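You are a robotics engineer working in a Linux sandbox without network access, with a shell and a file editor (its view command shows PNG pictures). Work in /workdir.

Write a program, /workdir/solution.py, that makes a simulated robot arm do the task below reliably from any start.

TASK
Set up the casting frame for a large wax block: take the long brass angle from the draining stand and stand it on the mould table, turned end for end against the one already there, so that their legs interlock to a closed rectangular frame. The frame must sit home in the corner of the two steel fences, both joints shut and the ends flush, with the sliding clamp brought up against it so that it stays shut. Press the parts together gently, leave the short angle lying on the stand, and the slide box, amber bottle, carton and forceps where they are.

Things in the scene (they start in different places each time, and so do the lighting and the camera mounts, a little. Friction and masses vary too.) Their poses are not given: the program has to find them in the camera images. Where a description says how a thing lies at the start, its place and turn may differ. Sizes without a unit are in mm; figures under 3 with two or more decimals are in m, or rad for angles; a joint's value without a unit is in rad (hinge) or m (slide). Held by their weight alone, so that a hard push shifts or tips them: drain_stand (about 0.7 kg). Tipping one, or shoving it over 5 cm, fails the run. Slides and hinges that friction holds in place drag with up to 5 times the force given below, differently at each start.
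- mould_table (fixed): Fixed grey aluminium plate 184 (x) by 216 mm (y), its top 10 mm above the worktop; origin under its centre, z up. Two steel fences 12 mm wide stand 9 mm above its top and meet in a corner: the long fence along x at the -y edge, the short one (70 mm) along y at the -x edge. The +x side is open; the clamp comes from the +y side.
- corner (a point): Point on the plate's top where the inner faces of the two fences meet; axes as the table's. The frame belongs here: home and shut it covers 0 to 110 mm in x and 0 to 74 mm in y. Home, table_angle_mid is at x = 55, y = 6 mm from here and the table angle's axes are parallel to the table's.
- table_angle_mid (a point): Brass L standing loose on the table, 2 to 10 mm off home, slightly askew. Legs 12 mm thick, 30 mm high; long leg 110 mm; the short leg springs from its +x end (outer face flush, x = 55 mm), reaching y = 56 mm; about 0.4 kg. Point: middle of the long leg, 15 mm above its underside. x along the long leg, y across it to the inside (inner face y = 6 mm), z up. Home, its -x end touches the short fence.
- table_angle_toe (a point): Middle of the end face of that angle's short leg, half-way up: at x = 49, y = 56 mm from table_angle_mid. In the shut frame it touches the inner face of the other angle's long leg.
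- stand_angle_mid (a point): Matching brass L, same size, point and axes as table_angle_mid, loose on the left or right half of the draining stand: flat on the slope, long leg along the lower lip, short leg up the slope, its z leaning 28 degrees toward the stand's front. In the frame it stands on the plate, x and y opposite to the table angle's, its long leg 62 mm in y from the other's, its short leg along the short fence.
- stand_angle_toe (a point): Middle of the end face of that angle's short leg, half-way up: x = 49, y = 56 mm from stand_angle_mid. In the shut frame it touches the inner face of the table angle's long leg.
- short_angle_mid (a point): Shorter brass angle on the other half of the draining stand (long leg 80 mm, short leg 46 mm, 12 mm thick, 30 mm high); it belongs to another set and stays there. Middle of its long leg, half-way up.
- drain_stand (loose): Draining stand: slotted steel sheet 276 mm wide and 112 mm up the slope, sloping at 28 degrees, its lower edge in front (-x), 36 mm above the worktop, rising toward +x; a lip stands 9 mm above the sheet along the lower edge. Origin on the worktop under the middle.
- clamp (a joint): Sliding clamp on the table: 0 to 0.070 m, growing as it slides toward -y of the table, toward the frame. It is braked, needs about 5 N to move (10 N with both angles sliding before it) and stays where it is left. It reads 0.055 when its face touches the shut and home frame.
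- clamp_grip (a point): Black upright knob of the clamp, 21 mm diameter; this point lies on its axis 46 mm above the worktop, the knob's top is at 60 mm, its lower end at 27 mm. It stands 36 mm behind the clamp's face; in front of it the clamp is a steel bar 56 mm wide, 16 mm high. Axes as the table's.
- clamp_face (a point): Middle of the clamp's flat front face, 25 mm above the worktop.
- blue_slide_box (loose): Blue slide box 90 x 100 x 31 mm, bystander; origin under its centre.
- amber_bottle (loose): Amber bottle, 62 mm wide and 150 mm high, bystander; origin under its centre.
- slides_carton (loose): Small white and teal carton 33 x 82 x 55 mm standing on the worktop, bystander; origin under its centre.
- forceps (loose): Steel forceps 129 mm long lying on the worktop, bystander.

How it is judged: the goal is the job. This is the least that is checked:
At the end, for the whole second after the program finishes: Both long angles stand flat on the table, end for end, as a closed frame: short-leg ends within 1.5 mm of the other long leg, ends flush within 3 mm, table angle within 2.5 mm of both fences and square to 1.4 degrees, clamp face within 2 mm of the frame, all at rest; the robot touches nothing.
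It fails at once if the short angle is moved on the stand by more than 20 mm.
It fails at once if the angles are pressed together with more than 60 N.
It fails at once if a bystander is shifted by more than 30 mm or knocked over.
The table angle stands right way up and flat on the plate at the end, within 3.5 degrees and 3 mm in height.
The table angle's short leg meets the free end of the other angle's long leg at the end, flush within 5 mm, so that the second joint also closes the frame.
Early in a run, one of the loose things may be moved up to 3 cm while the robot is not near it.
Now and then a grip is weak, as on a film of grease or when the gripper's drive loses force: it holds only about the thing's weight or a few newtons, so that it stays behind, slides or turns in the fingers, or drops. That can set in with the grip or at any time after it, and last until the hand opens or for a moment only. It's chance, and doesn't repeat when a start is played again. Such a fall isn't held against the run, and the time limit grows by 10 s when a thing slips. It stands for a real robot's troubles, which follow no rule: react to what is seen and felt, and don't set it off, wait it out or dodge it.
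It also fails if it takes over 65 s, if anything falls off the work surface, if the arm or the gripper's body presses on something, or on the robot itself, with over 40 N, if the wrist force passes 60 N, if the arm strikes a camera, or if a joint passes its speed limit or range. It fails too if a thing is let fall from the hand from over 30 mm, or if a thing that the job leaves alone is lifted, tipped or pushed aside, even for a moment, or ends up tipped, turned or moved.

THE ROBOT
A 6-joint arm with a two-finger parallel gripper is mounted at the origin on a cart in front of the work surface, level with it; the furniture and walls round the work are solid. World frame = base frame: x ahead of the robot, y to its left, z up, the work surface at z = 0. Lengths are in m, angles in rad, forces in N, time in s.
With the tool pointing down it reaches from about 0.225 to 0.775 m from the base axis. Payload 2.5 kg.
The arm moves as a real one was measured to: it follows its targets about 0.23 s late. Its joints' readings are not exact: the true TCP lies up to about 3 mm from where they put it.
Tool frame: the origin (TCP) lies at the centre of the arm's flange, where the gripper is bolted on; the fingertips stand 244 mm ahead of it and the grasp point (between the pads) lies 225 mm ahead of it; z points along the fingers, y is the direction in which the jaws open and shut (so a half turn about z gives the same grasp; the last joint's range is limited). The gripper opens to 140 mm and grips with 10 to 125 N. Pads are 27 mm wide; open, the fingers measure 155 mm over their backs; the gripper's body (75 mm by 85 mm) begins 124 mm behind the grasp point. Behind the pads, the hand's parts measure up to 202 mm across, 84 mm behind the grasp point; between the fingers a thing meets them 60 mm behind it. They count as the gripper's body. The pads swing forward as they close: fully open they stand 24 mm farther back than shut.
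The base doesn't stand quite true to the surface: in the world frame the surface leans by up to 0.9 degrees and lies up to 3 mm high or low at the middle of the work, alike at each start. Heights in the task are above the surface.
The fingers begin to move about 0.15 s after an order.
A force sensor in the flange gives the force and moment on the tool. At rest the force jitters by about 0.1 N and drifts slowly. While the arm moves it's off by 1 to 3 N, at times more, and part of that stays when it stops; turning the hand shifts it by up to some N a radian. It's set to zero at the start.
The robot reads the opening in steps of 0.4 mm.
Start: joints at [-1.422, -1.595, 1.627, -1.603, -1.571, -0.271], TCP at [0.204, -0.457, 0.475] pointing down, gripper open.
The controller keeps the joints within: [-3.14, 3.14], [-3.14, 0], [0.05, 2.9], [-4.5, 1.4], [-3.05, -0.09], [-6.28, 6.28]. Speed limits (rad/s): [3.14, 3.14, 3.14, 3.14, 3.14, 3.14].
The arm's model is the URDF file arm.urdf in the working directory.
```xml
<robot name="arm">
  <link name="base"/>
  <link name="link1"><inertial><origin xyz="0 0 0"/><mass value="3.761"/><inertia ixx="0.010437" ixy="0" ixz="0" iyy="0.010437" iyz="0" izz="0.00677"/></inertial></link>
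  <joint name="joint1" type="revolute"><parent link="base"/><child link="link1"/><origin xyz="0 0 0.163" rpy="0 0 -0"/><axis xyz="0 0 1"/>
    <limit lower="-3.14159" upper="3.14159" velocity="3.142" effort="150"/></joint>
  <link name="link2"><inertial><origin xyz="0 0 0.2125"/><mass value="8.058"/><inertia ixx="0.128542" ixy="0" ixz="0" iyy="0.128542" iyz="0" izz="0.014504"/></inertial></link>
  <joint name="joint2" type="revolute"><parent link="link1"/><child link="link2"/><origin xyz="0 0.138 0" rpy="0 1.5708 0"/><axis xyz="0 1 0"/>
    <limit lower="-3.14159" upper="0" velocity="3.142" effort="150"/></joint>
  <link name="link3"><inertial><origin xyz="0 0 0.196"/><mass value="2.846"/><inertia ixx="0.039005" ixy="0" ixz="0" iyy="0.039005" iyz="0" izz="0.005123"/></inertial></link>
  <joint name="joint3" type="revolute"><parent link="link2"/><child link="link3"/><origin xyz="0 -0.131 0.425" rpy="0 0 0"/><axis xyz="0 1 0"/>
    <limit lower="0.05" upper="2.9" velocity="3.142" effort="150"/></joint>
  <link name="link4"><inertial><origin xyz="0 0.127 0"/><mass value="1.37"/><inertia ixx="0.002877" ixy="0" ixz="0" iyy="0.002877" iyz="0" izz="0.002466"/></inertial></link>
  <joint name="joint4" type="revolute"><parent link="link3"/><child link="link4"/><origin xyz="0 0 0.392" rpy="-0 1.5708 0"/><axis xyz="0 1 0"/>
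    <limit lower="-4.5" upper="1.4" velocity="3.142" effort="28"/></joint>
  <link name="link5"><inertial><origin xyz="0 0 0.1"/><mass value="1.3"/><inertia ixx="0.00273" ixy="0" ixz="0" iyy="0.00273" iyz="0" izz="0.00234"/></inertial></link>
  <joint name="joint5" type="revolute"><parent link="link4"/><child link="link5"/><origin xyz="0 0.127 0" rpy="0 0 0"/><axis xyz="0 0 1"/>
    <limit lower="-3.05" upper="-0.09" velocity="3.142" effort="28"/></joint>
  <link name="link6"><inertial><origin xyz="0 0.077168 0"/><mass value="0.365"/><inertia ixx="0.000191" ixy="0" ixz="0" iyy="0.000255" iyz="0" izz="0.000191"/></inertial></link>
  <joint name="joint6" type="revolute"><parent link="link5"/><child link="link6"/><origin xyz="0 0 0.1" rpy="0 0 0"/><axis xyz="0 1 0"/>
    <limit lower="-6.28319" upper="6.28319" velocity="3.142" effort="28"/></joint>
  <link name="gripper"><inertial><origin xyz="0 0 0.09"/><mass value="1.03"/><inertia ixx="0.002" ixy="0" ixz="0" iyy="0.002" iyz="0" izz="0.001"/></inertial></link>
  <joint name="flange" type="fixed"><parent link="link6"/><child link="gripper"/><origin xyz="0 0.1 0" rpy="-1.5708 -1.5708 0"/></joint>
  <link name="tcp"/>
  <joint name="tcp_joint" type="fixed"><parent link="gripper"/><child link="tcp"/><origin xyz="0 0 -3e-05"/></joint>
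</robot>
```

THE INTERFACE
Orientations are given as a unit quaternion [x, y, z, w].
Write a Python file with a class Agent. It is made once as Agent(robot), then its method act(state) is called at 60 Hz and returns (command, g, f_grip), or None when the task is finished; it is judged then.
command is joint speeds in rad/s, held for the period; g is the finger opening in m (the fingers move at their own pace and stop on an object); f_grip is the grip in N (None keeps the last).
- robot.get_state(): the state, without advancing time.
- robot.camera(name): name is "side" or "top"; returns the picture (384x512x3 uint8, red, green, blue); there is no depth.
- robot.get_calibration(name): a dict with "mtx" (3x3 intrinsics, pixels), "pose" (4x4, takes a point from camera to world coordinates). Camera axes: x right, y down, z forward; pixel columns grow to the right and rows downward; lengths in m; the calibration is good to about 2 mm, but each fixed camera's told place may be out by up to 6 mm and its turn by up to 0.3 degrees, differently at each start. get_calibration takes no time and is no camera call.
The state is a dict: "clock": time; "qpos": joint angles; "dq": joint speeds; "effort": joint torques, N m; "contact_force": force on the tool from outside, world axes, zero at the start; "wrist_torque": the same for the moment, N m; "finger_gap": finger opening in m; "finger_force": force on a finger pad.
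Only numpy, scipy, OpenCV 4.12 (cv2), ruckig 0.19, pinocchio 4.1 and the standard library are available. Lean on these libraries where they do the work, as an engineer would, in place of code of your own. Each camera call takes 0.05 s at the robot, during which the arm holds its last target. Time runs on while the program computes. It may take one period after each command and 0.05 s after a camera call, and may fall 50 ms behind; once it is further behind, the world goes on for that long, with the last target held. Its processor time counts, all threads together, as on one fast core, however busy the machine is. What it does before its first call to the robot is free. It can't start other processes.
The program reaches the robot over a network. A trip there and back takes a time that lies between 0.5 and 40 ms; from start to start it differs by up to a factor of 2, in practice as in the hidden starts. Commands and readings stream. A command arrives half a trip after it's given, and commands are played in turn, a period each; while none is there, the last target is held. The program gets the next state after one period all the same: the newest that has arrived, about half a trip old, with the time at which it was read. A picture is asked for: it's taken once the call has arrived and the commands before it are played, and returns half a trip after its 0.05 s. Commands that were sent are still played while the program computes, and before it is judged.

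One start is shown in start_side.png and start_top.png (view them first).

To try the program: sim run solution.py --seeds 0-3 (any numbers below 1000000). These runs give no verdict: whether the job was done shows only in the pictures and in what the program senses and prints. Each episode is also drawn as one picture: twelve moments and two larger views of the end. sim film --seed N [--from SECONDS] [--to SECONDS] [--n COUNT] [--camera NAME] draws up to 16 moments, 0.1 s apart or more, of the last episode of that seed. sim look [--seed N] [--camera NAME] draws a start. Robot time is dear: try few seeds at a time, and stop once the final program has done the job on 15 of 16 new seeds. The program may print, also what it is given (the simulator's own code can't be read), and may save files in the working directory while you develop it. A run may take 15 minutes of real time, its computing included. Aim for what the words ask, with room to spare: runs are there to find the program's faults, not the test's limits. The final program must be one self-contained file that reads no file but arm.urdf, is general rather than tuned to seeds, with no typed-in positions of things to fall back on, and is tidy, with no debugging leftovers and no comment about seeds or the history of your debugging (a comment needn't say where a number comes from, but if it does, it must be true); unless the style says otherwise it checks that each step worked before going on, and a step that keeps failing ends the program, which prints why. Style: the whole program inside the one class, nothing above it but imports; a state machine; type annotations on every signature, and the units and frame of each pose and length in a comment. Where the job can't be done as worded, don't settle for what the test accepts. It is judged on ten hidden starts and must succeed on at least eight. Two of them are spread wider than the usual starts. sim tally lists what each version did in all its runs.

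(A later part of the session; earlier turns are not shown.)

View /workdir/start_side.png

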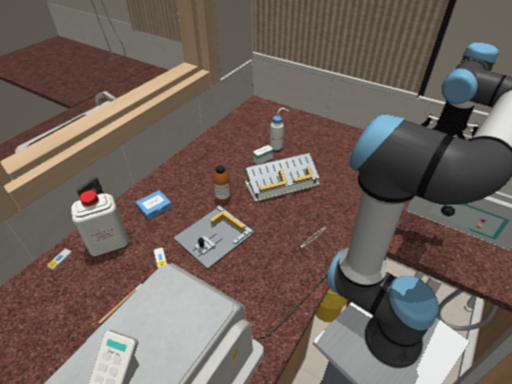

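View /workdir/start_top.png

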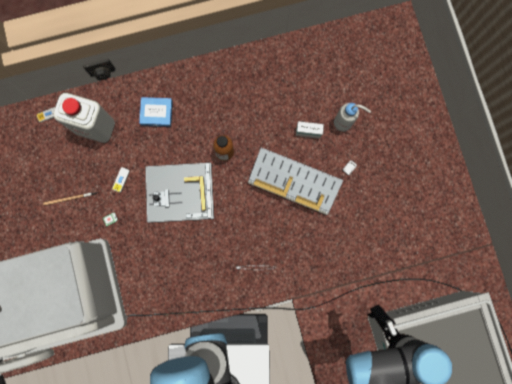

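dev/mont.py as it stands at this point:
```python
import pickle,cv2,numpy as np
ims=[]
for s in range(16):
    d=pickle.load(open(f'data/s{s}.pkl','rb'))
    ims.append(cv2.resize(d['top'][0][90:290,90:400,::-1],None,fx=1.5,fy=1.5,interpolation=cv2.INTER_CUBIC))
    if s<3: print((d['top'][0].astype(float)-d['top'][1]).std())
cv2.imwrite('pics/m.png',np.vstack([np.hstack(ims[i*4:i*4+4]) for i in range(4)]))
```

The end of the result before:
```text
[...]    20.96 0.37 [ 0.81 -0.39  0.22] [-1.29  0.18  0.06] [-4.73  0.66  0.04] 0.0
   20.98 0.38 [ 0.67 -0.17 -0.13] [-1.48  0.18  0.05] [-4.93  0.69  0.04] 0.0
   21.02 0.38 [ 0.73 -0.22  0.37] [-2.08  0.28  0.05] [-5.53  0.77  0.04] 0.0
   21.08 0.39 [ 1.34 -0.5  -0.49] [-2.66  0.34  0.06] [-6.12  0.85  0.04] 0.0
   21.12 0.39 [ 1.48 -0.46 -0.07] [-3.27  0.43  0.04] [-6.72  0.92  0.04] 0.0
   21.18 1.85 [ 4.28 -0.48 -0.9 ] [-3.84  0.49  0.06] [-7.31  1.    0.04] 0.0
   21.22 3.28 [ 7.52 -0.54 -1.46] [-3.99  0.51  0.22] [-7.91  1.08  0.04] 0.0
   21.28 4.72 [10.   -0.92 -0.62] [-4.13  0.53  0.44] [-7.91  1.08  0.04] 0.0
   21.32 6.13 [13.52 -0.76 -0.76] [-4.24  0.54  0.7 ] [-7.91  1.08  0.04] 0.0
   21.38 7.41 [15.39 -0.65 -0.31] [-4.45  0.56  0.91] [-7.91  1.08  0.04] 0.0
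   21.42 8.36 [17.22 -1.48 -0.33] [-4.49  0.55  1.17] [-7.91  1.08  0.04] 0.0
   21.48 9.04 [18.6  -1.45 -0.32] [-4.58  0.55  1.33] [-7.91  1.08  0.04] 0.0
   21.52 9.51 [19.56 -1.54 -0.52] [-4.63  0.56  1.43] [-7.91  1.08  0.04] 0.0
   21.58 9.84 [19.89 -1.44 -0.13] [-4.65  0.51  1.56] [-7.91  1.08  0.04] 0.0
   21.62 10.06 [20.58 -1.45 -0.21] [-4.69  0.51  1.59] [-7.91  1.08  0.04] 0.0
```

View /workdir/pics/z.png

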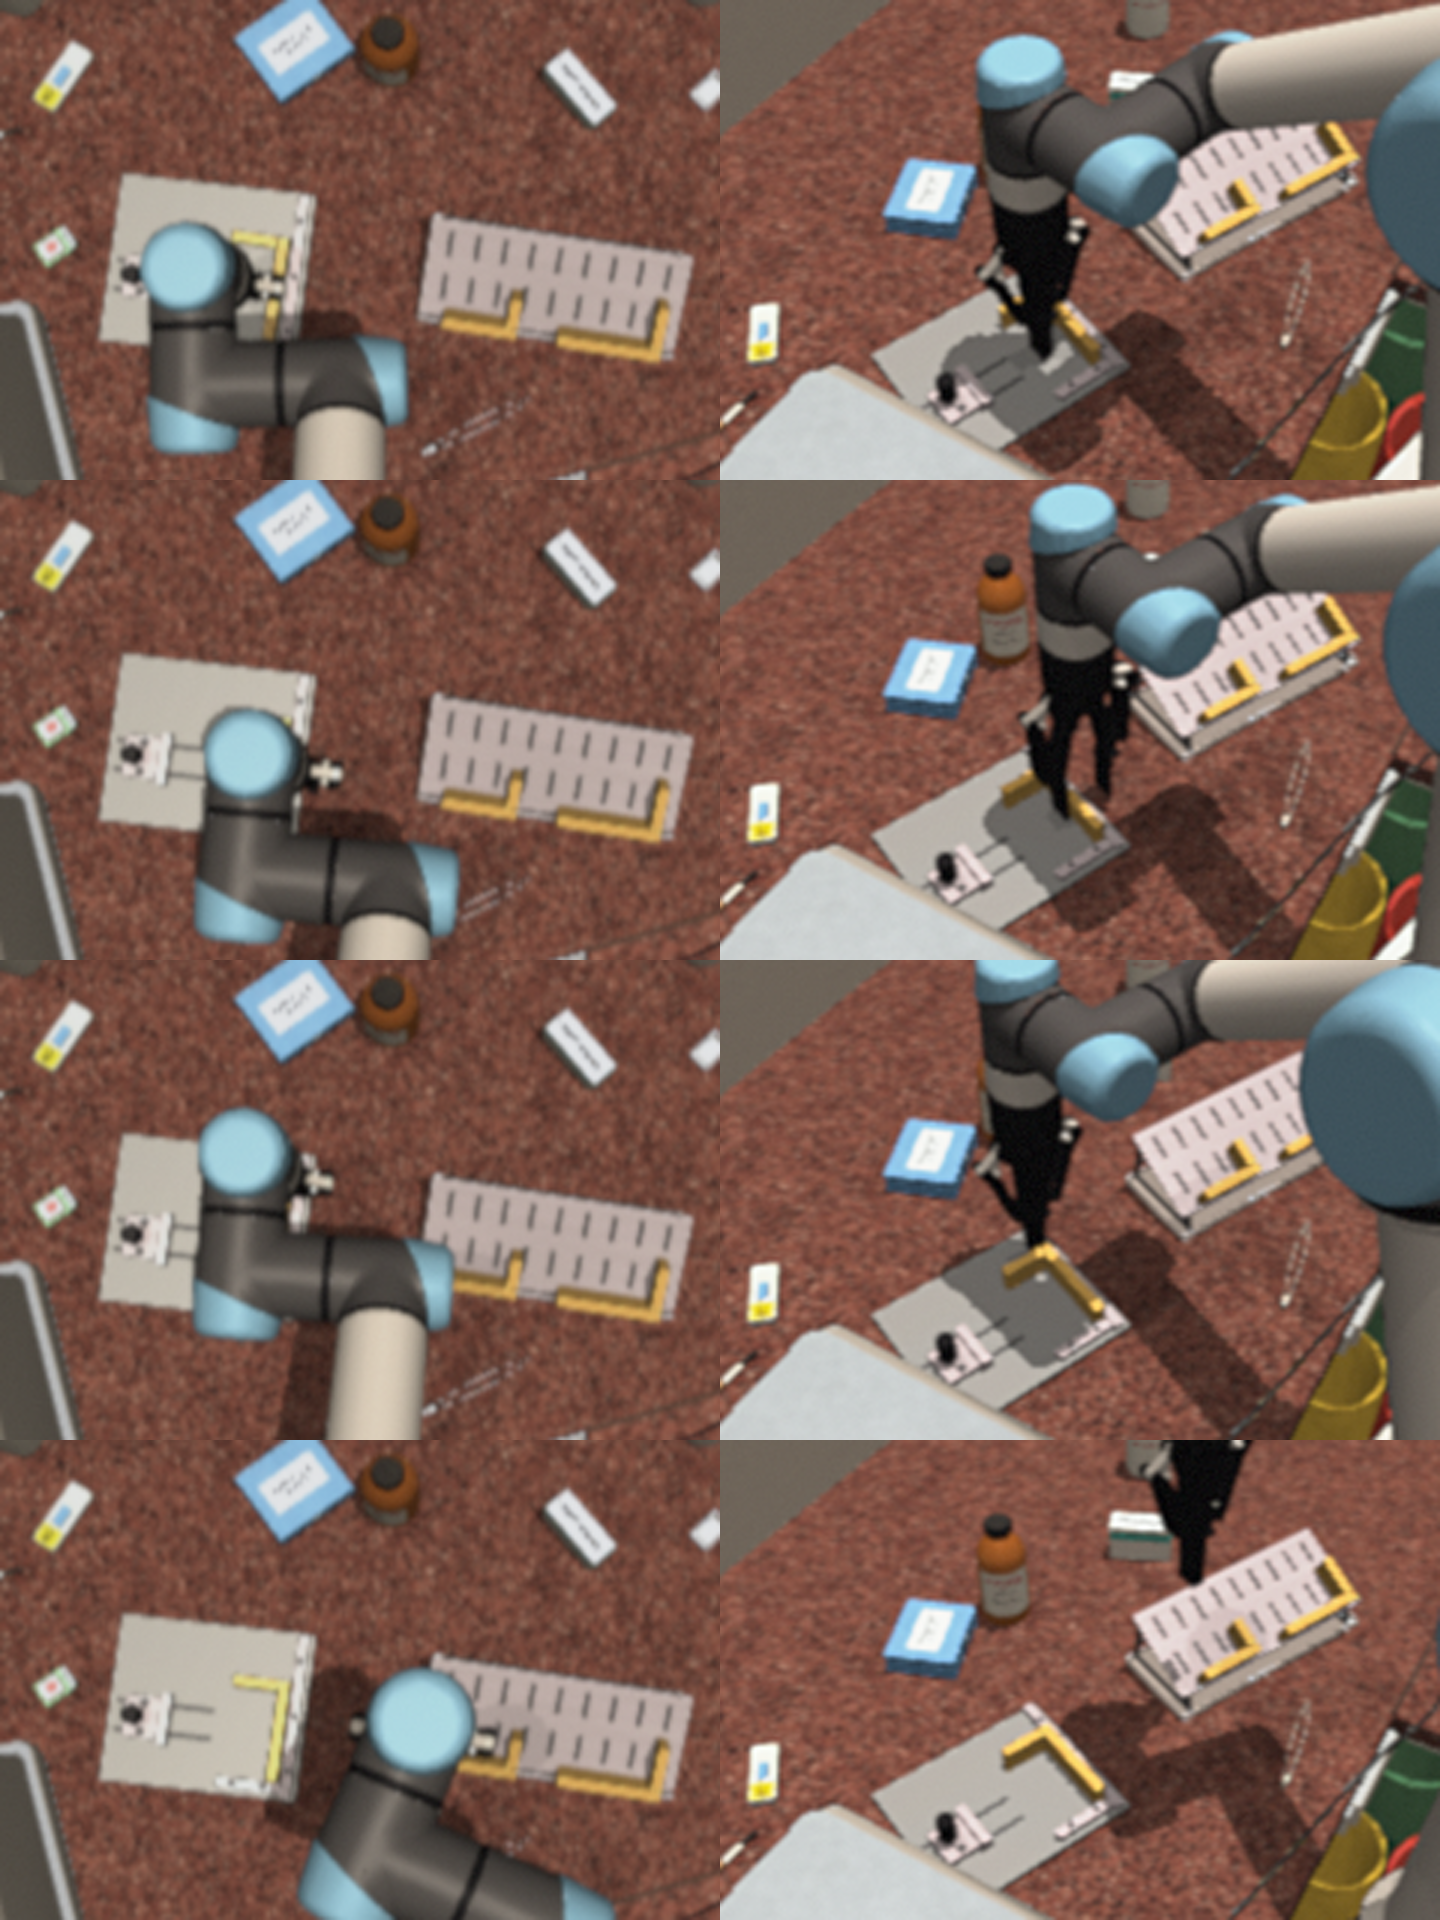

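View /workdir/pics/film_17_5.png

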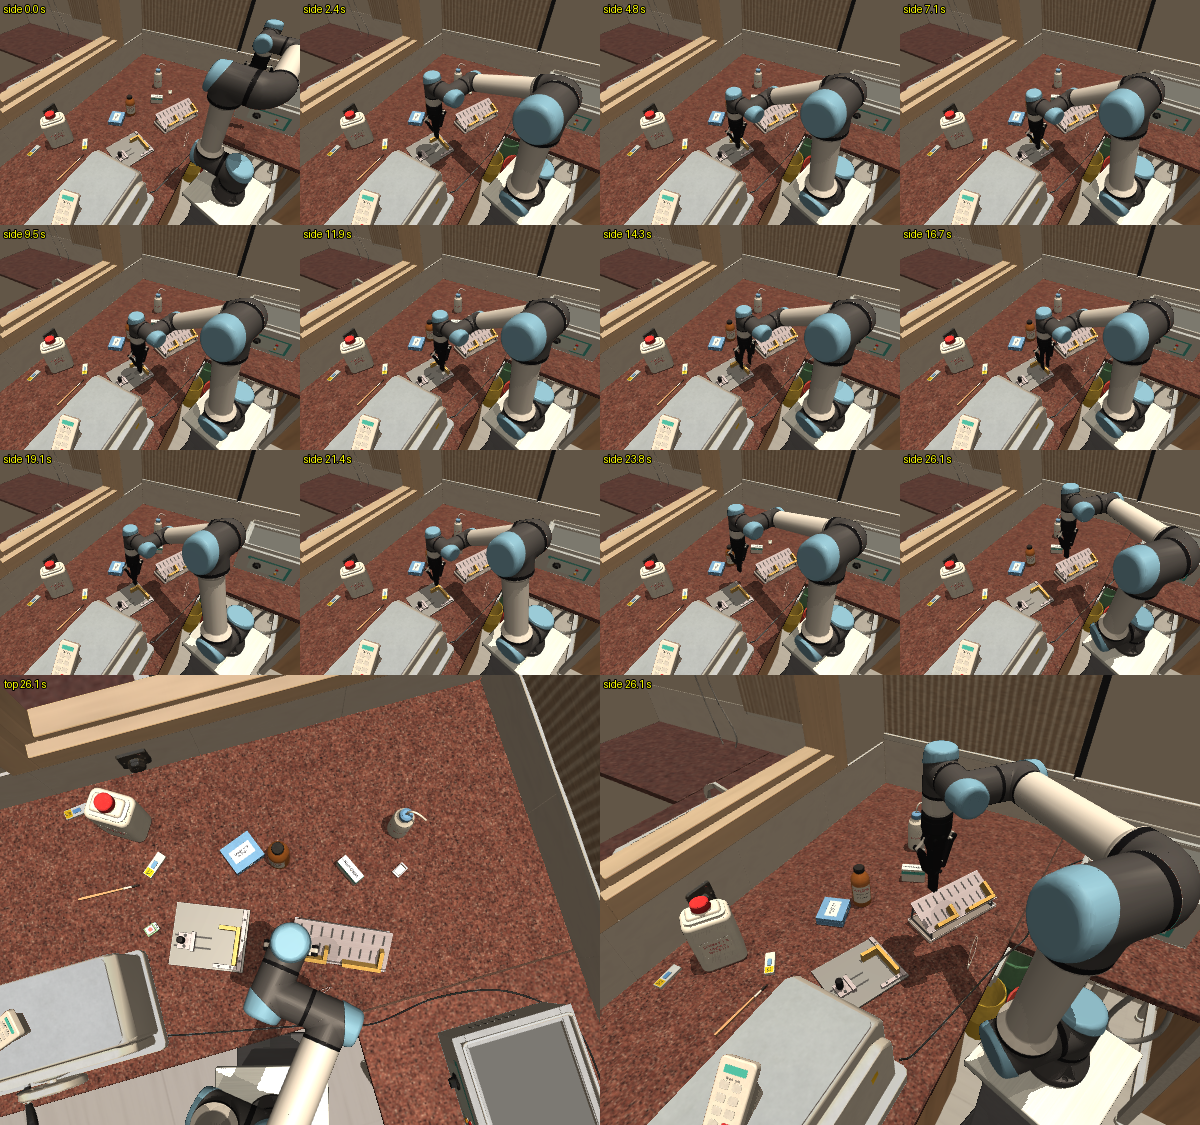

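```bash
cd /workdir; mkdir -p data/looks; time (for s in $(seq 100 147); do sim look --seed $s --camera top >/dev/null; mv pics/look_$s*.png data/looks/$s.png; done); python - <<'E'
import cv2,numpy as np
ims=[cv2.imread(f'data/looks/{s}.png') for s in range(100,148)];print(ims[0].shape)
ims=[cv2.putText(i[90:300,80:400].copy(),str(100+k),(5,15),0,.5,(255,255,255)) for k,i in enumerate(ims)]
cv2.imwrite('pics/m.png',np.vstack([np.hstack(ims[i*6:i*6+6]) for i in range(8)]))
E
```

View /workdir/pics/m.png

```text
mv: cannot stat 'pics/look_100*.png': No such file or directory
mv: cannot stat 'pics/look_101*.png': No such file or directory
mv: cannot stat 'pics/look_102*.png': No such file or directory
mv: cannot stat 'pics/look_103*.png': No such file or directory
mv: cannot stat 'pics/look_104*.png': No such file or directory
mv: cannot stat 'pics/look_105*.png': No such file or directory
mv: cannot stat 'pics/look_106*.png': No such file or directory
mv: cannot stat 'pics/look_107*.png': No such file or directory
mv: cannot stat 'pics/look_108*.png': No such file or directory
mv: cannot stat 'pics/look_109*.png': No such file or directory
mv: cannot stat 'pics/look_110*.png': No such file or directory
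mv: cannot stat 'pics/look_111*.png': No such file or directory
mv: cannot stat 'pics/look_112*.png': No such file or directory
mv: cannot stat 'pics/look_113*.png': No such file or directory
mv: cannot stat 'pics/look_114*.png': No such file or directory
mv: cannot stat 'pics/look_115*.png': No such file or directory
mv: cannot stat 'pics/look_116*.png': No such file or directory
mv: cannot stat 'pics/look_117*.png': No such file or directory
mv: cannot stat 'pics/look_118*.png': No such file or directory
mv: cannot stat 'pics/look_119*.png': No such file or directory
mv: cannot stat 'pics/look_120*.png': No such file or directory
mv: cannot stat 'pics/look_121*.png': No such file or directory
mv: cannot stat 'pics/look_122*.png': No such file or directory
mv: cannot stat 'pics/look_123*.png': No such file or directory
mv: cannot stat 'pics/look_124*.png': No such file or directory
mv: cannot stat 'pics/look_125*.png': No such file or directory
mv: cannot stat 'pics/look_126*.png': No such file or directory
mv: cannot stat 'pics/look_127*.png': No such file or directory
mv: cannot stat 'pics/look_128*.png': No such file or directory
mv: cannot stat 'pics/look_129*.png': No such file or directory
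mv: cannot stat 'pics/look_130*.png': No such file or directory
mv: cannot stat 'pics/look_131*.png': No such file or directory
mv: cannot stat 'pics/look_132*.png': No such file or directory
mv: cannot stat 'pics/look_133*.png': No such file or directory
mv: cannot stat 'pics/look_134*.png': No such file or directory
mv: cannot stat 'pics/look_135*.png': No such file or directory
mv: cannot stat 'pics/look_136*.png': No such file or directory
mv: cannot stat 'pics/look_137*.png': No such file or directory
mv: cannot stat 'pics/look_138*.png': No such file or directory
mv: cannot stat 'pics/look_139*.png': No such file or directory
mv: cannot stat 'pics/look_140*.png': No such file or directory
mv: cannot stat 'pics/look_141*.png': No such file or directory
mv: cannot stat 'pics/look_142*.png': No such file or directory
mv: cannot stat 'pics/look_143*.png': No such file or directory
mv: cannot stat 'pics/look_144*.png': No such file or directory
mv: cannot stat 'pics/look_145*.png': No such file or directory
mv: cannot stat 'pics/look_146*.png': No such file or directory
mv: cannot stat 'pics/look_147*.png': No such file or directory

real	2m16.211s
user	0m1.401s
sys	0m0.428s
[ WARN:0@0.007] global loadsave.cpp:275 findDecoder imread_('data/looks/100.png'): can't open/read file: check file path/integrity
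[ WARN:0@0.007] global loadsave.cpp:275 findDecoder imread_('data/looks/101.png'): can't open/read file: check file path/integrity
[ WARN:0@0.007] global loadsave.cpp:275 findDecoder imread_('data/looks/102.png'): can't open/read file: check file path/integrity
[ WARN:0@0.007] global loadsave.cpp:275 findDecoder imread_('data/looks/103.png'): can't open/read file: check file path/integrity
[ WARN:0@0.007] global loadsave.cpp:275 findDecoder imread_('data/looks/104.png'): can't open/read file: check file path/integrity
[ WARN:0@0.007] global loadsave.cpp:275 findDecoder imread_('data/looks/105.png'): can't open/read file: check file path/integrity
[ WARN:0@0.007] global loadsave.cpp:275 findDecoder imread_('data/looks/106.png'): can't open/read file: check file path/integrity
[ WARN:0@0.007] global loadsave.cpp:275 findDecoder imread_('data/looks/107.png'): can't open/read file: check file path/integrity
[ WARN:0@0.007] global loadsave.cpp:275 findDecoder imread_('data/looks/108.png'): can't open/read file: check file path/integrity
[ WARN:0@0.007] global loadsave.cpp:275 findDecoder imread_('data/looks/109.png'): can't open/read file: check file path/integrity
[ WARN:0@0.007] global loadsave.cpp:275 findDecoder imread_('data/looks/110.png'): can't open/read file: check file path/integrity
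[ WARN:0@0.007] global loadsave.cpp:275 findDecoder imread_('data/looks/111.png'): can't open/read file: check file path/integrity
[ WARN:0@0.007] global loadsave.cpp:275 findDecoder imread_('data/looks/112.png'): can't open/read file: check file path/integrity
[ WARN:0@0.007] global loadsave.cpp:275 findDecoder imread_('data/looks/113.png'): can't open/read file: check file path/integrity
[ WARN:0@0.007] global loadsave.cpp:275 findDecoder imread_('data/looks/114.png'): can't open/read file: check file path/integrity
[ WARN:0@0.007] global loadsave.cpp:275 findDecoder imread_('data/looks/115.png'): can't open/read file: check file path/integrity
[ WARN:0@0.007] global loadsave.cpp:275 findDecoder imread_('data/looks/116.png'): can't open/read file: check file path/integrity
[ WARN:0@0.007] global loadsave.cpp:275 findDecoder imread_('data/looks/117.png'): can't open/read file: check file path/integrity
[ WARN:0@0.007] global loadsave.cpp:275 findDecoder imread_('data/looks/118.png'): can't open/read file: check file path/integrity
[ WARN:0@0.007] global loadsave.cpp:275 findDecoder imread_('data/looks/119.png'): can't open/read file: check file path/integrity
[ WARN:0@0.007] global loadsave.cpp:275 findDecoder imread_('data/looks/120.png'): can't open/read file: check file path/integrity
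[ WARN:0@0.007] global loadsave.cpp:275 findDecoder imread_('data/looks/121.png'): can't open/read file: check file path/integrity
[ WARN:0@0.007] global loadsave.cpp:275 findDecoder imread_('data/looks/122.png'): can't open/read file: check file path/integrity
[ WARN:0@0.007] global loadsave.cpp:275 findDecoder imread_('data/looks/123.png'): can't open/read file: check file path/integrity
[ WARN:0@0.007] global loadsave.cpp:275 findDecoder imread_('data/looks/124.png'): can't open/read file: check file path/integrity
[ WARN:0@0.007] global loadsave.cpp:275 findDecoder imread_('data/looks/125.png'): can't open/read file: check file path/integrity
[ WARN:0@0.007] global loadsave.cpp:275 findDecoder imread_('data/looks/126.png'): can't open/read file: check file path/integrity
[ WARN:0@0.007] global loadsave.cpp:275 findDecoder imread_('data/looks/127.png'): can't open/read file: check file path/integrity
[ WARN:0@0.007] global loadsave.cpp:275 findDecoder imread_('data/looks/128.png'): can't open/read file: check file path/integrity
[ WARN:0@0.007] global loadsave.cpp:275 findDecoder imread_('data/looks/129.png'): can't open/read file: check file path/integrity
[ WARN:0@0.007] global loadsave.cpp:275 findDecoder imread_('data/looks/130.png'): can't open/read file: check file path/integrity
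[ WARN:0@0.007] global loadsave.cpp:275 findDecoder imread_('data/looks/131.png'): can't open/read file: check file path/integrity
[ WARN:0@0.007] global loadsave.cpp:275 findDecoder imread_('data/looks/132.png'): can't open/read file: check file path/integrity
[ WARN:0@0.007] global loadsave.cpp:275 findDecoder imread_('data/looks/133.png'): can't open/read file: check file path/integrity
[ WARN:0@0.007] global loadsave.cpp:275 findDecoder imread_('data/looks/134.png'): can't open/read file: check file path/integrity
[ WARN:0@0.007] global loadsave.cpp:275 findDecoder imread_('data/looks/135.png'): can't open/read file: check file path/integrity
[ WARN:0@0.007] global loadsave.cpp:275 findDecoder imread_('data/looks/136.png'): can't open/read file: check file path/integrity
[ WARN:0@0.007] global loadsave.cpp:275 findDecoder imread_('data/looks/137.png'): can't open/read file: check file path/integrity
[ WARN:0@0.007] global loadsave.cpp:275 findDecoder imread_('data/looks/138.png'): can't open/read file: check file path/integrity
[ WARN:0@0.007] global loadsave.cpp:275 findDecoder imread_('data/looks/139.png'): can't open/read file: check file path/integrity
[ WARN:0@0.007] global loadsave.cpp:275 findDecoder imread_('data/looks/140.png'): can't open/read file: check file path/integrity
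[ WARN:0@0.007] global loadsave.cpp:275 findDecoder imread_('data/looks/141.png'): can't open/read file: check file path/integrity
[ WARN:0@0.007] global loadsave.cpp:275 findDecoder imread_('data/looks/142.png'): can't open/read file: check file path/integrity
[ WARN:0@0.007] global loadsave.cpp:275 findDecoder imread_('data/looks/143.png'): can't open/read file: check file path/integrity
[ WARN:0@0.007] global loadsave.cpp:275 findDecoder imread_('data/looks/144.png'): can't open/read file: check file path/integrity
[ WARN:0@0.007] global loadsave.cpp:275 findDecoder imread_('data/looks/145.png'): can't open/read file: check file path/integrity
[ WARN:0@0.007] global loadsave.cpp:275 findDecoder imread_('data/looks/146.png'): can't open/read file: check file path/integrity
[ WARN:0@0.007] global loadsave.cpp:275 findDecoder imread_('data/looks/147.png'): can't open/read file: check file path/integrity
Traceback (most recent call last):
  File "<stdin>", line 2, in <module>
AttributeError: 'NoneType' object has no attribute 'shape'
```

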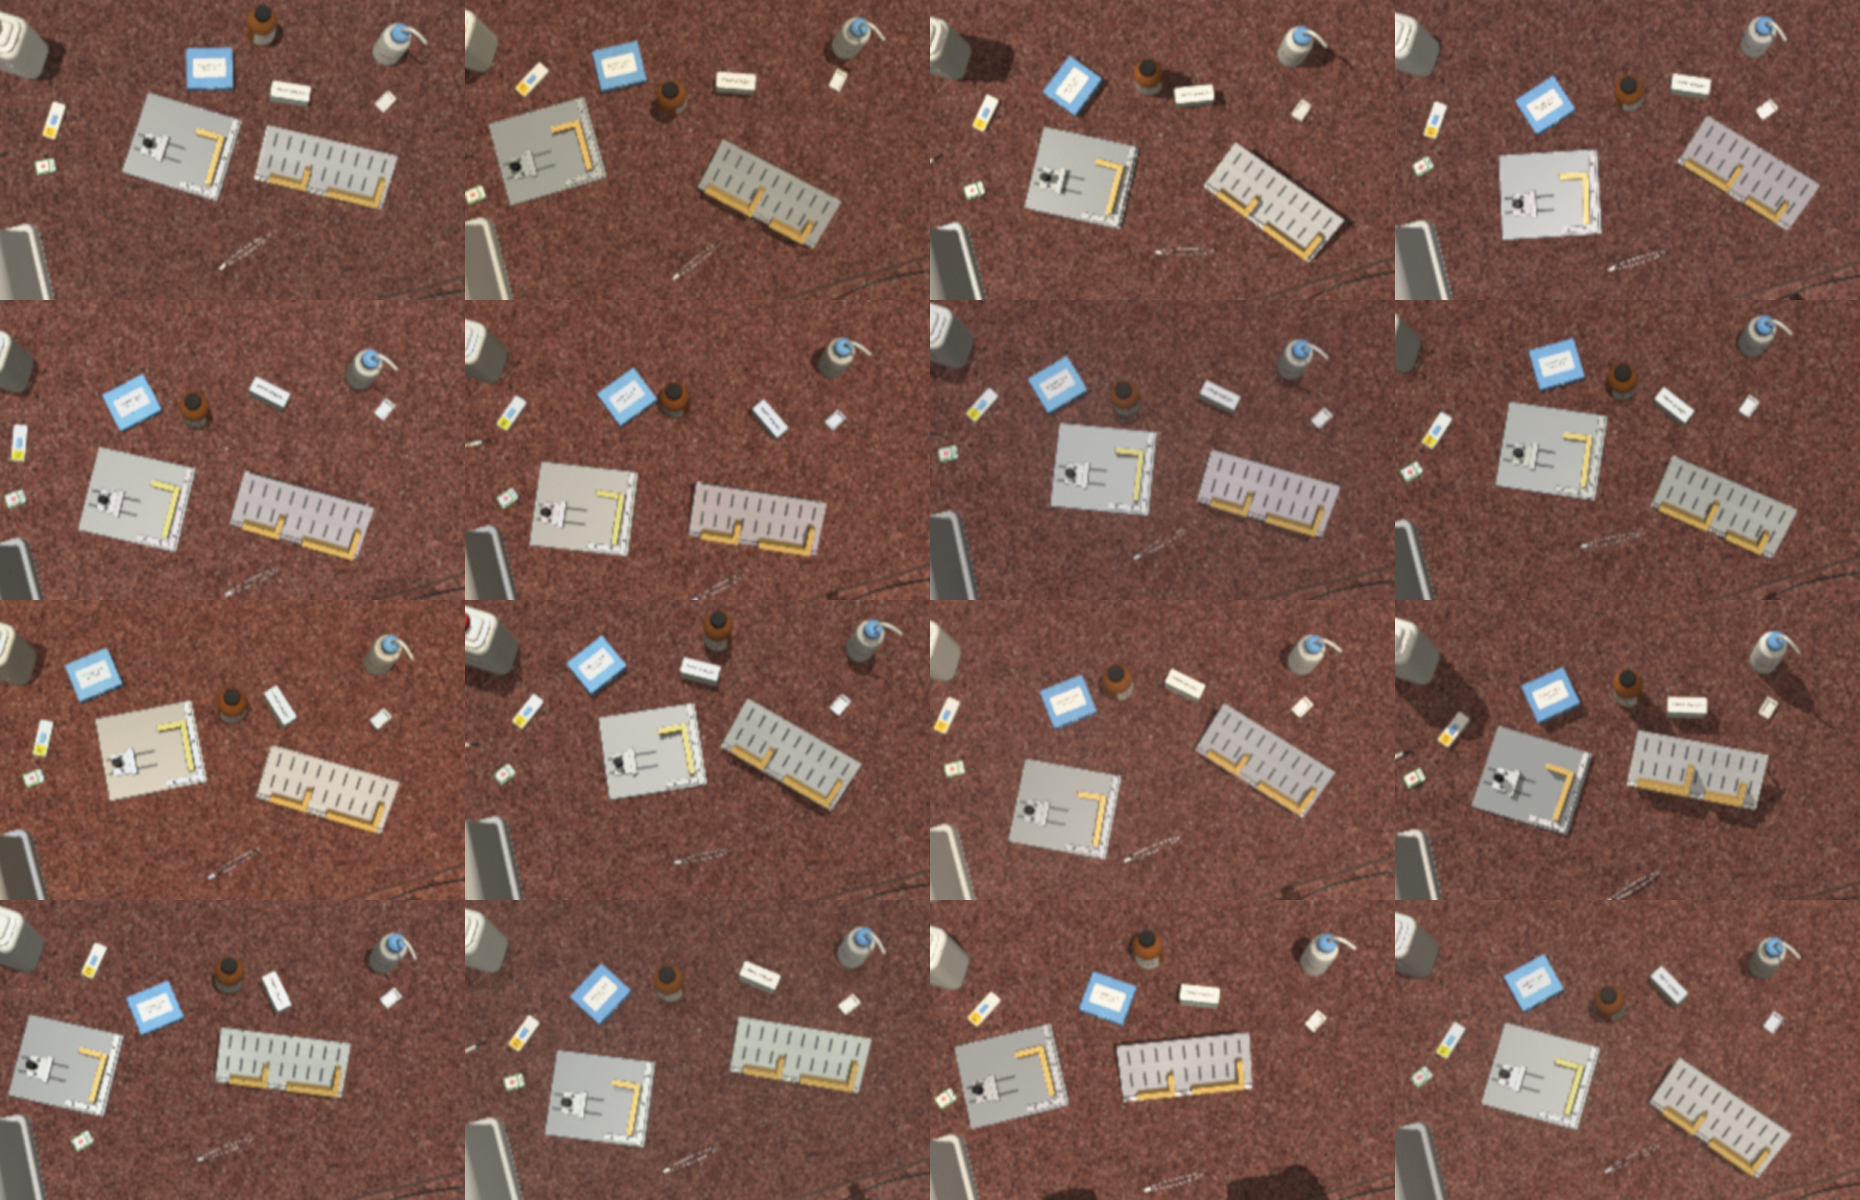

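```bash
cd /workdir; ls -tr pics | grep look | tr '\n' ' '; s=100; for f in $(ls -tr pics | grep look | tail -48); do mv pics/$f data/looks/$s.png; s=$((s+1)); done; python - <<'E'
import cv2,numpy as np
ims=[cv2.imread(f'data/looks/{s}.png') for s in range(100,148)];print(ims[0].shape)
ims=[cv2.putText(i[90:300,80:400].copy(),str(100+k),(5,15),0,.5,(255,255,255)) for k,i in enumerate(ims)]
cv2.imwrite('pics/m.png',np.vstack([np.hstack(ims[i*6:i*6+6]) for i in range(8)]))
E
```

View /workdir/pics/m.png

```text
look_1.png look_2.png look_3.png look_4.png look_5.png look_6.png look_7.png look_8.png look_9.png look_10.png look_11.png look_12.png look_13.png look_14.png look_15.png look_16.png look_17.png look_18.png look_19.png look_20.png look_21.png look_22.png look_23.png look_24.png look_25.png look_26.png look_27.png look_28.png look_29.png look_30.png look_31.png look_32.png look_33.png look_34.png look_35.png look_36.png look_37.png look_38.png look_39.png look_40.png look_41.png look_42.png look_43.png look_44.png look_45.png look_46.png look_47.png look_48.png look_49.png look_50.png look_51.png (384, 512, 3)
```

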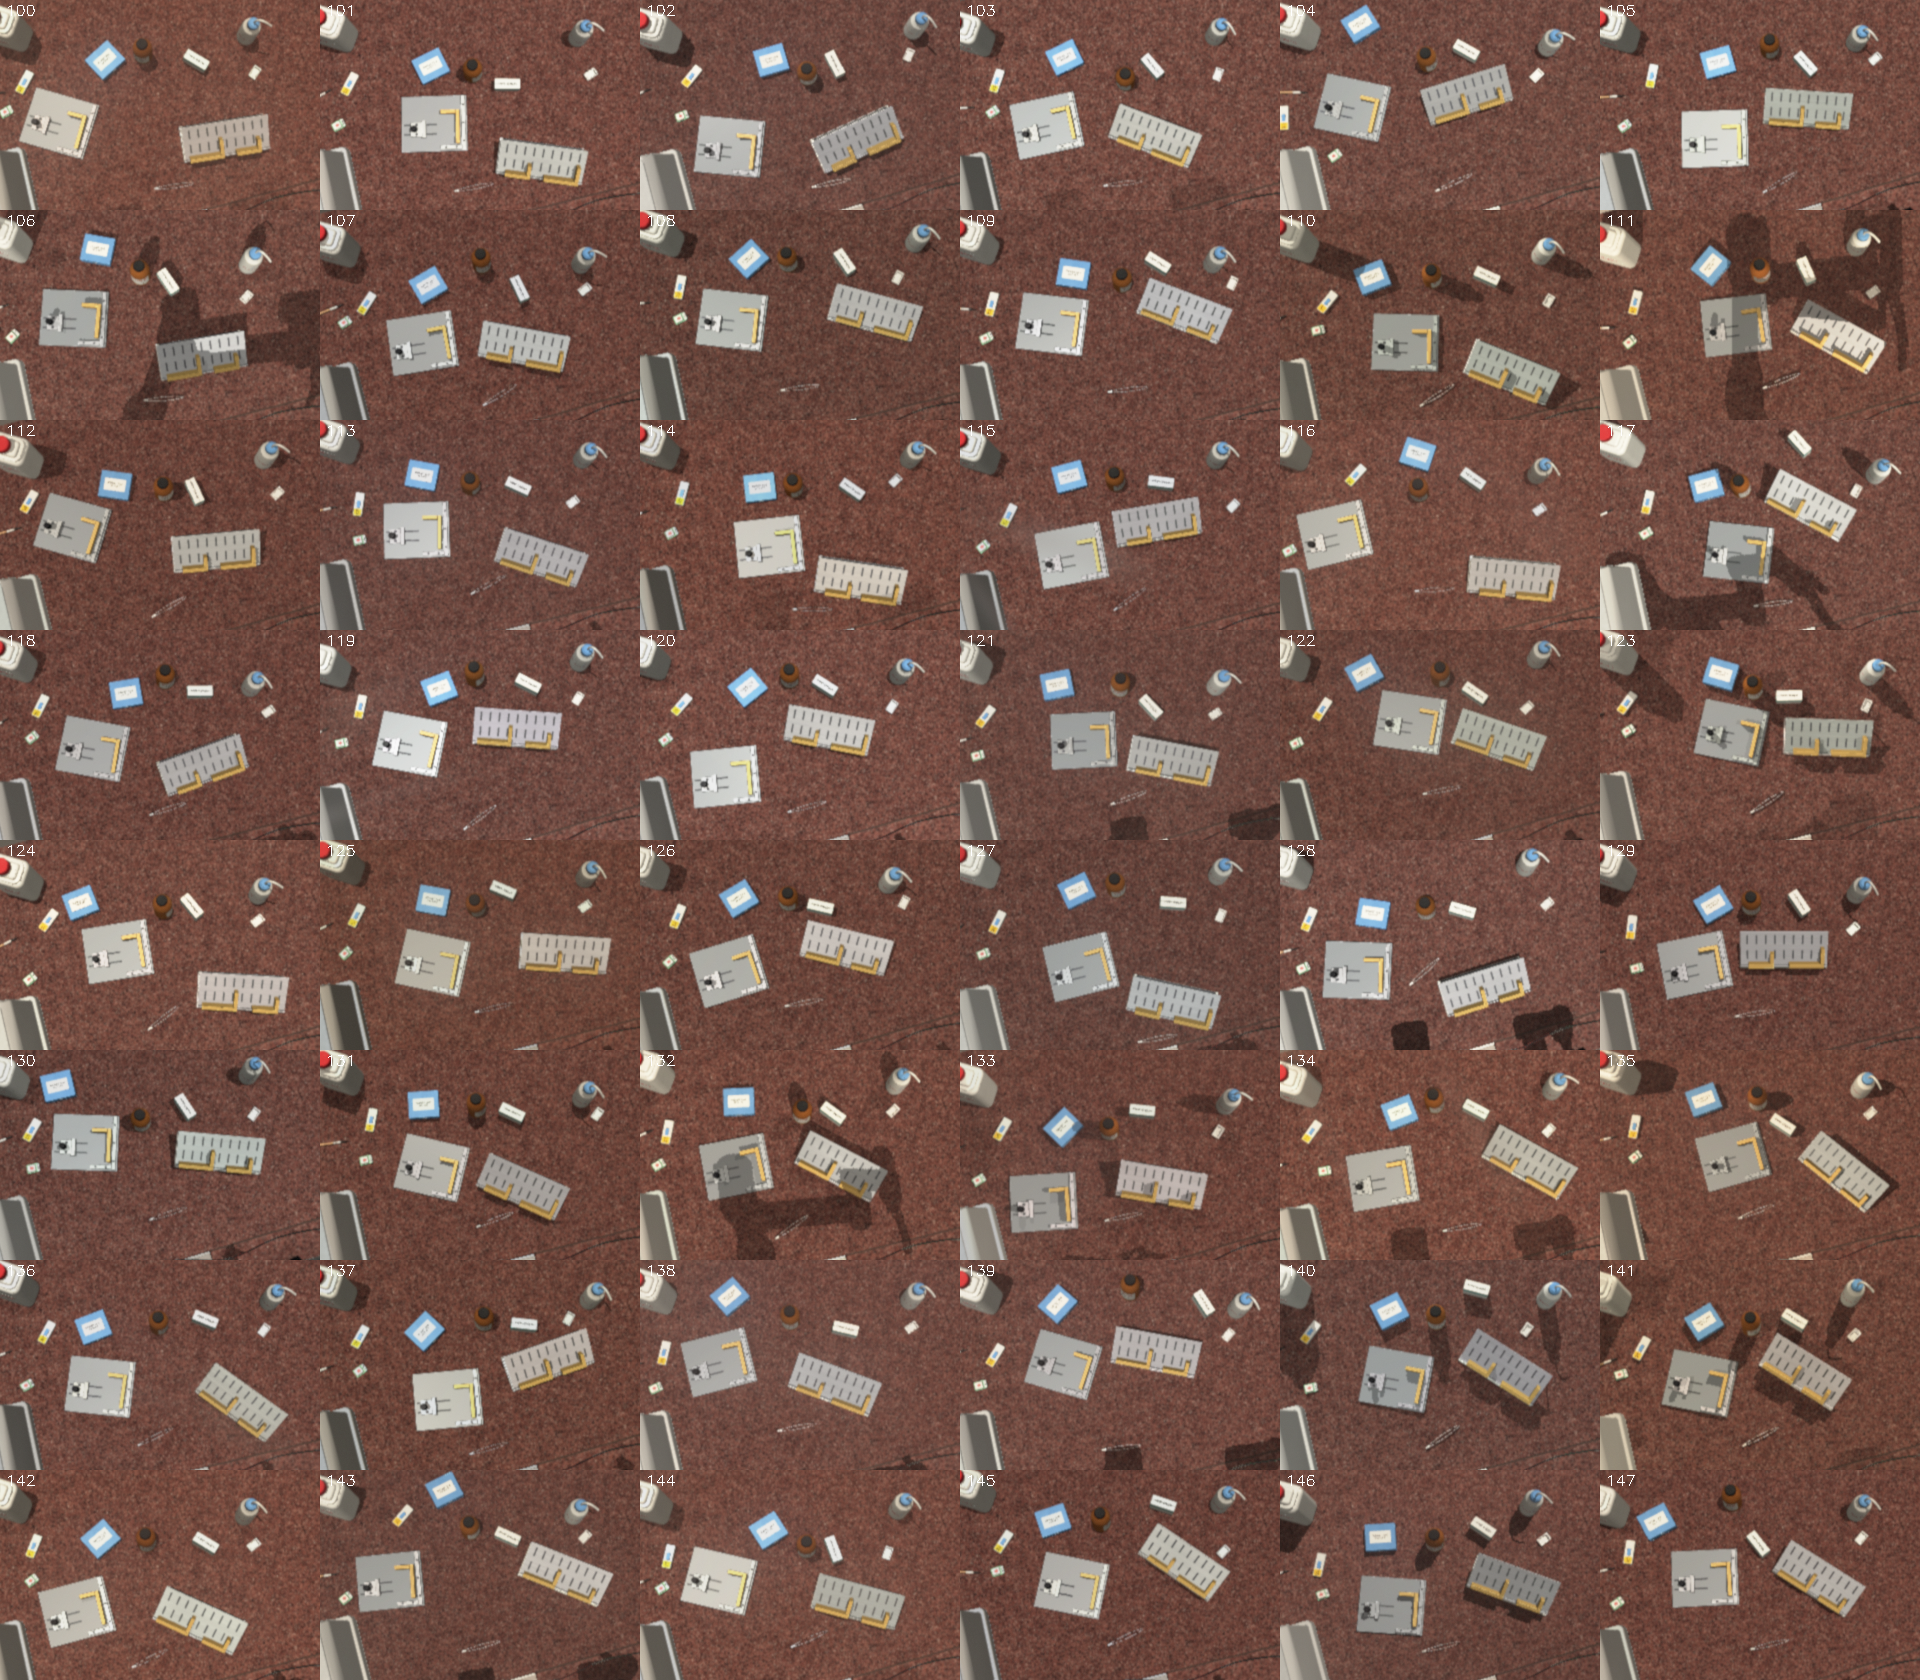

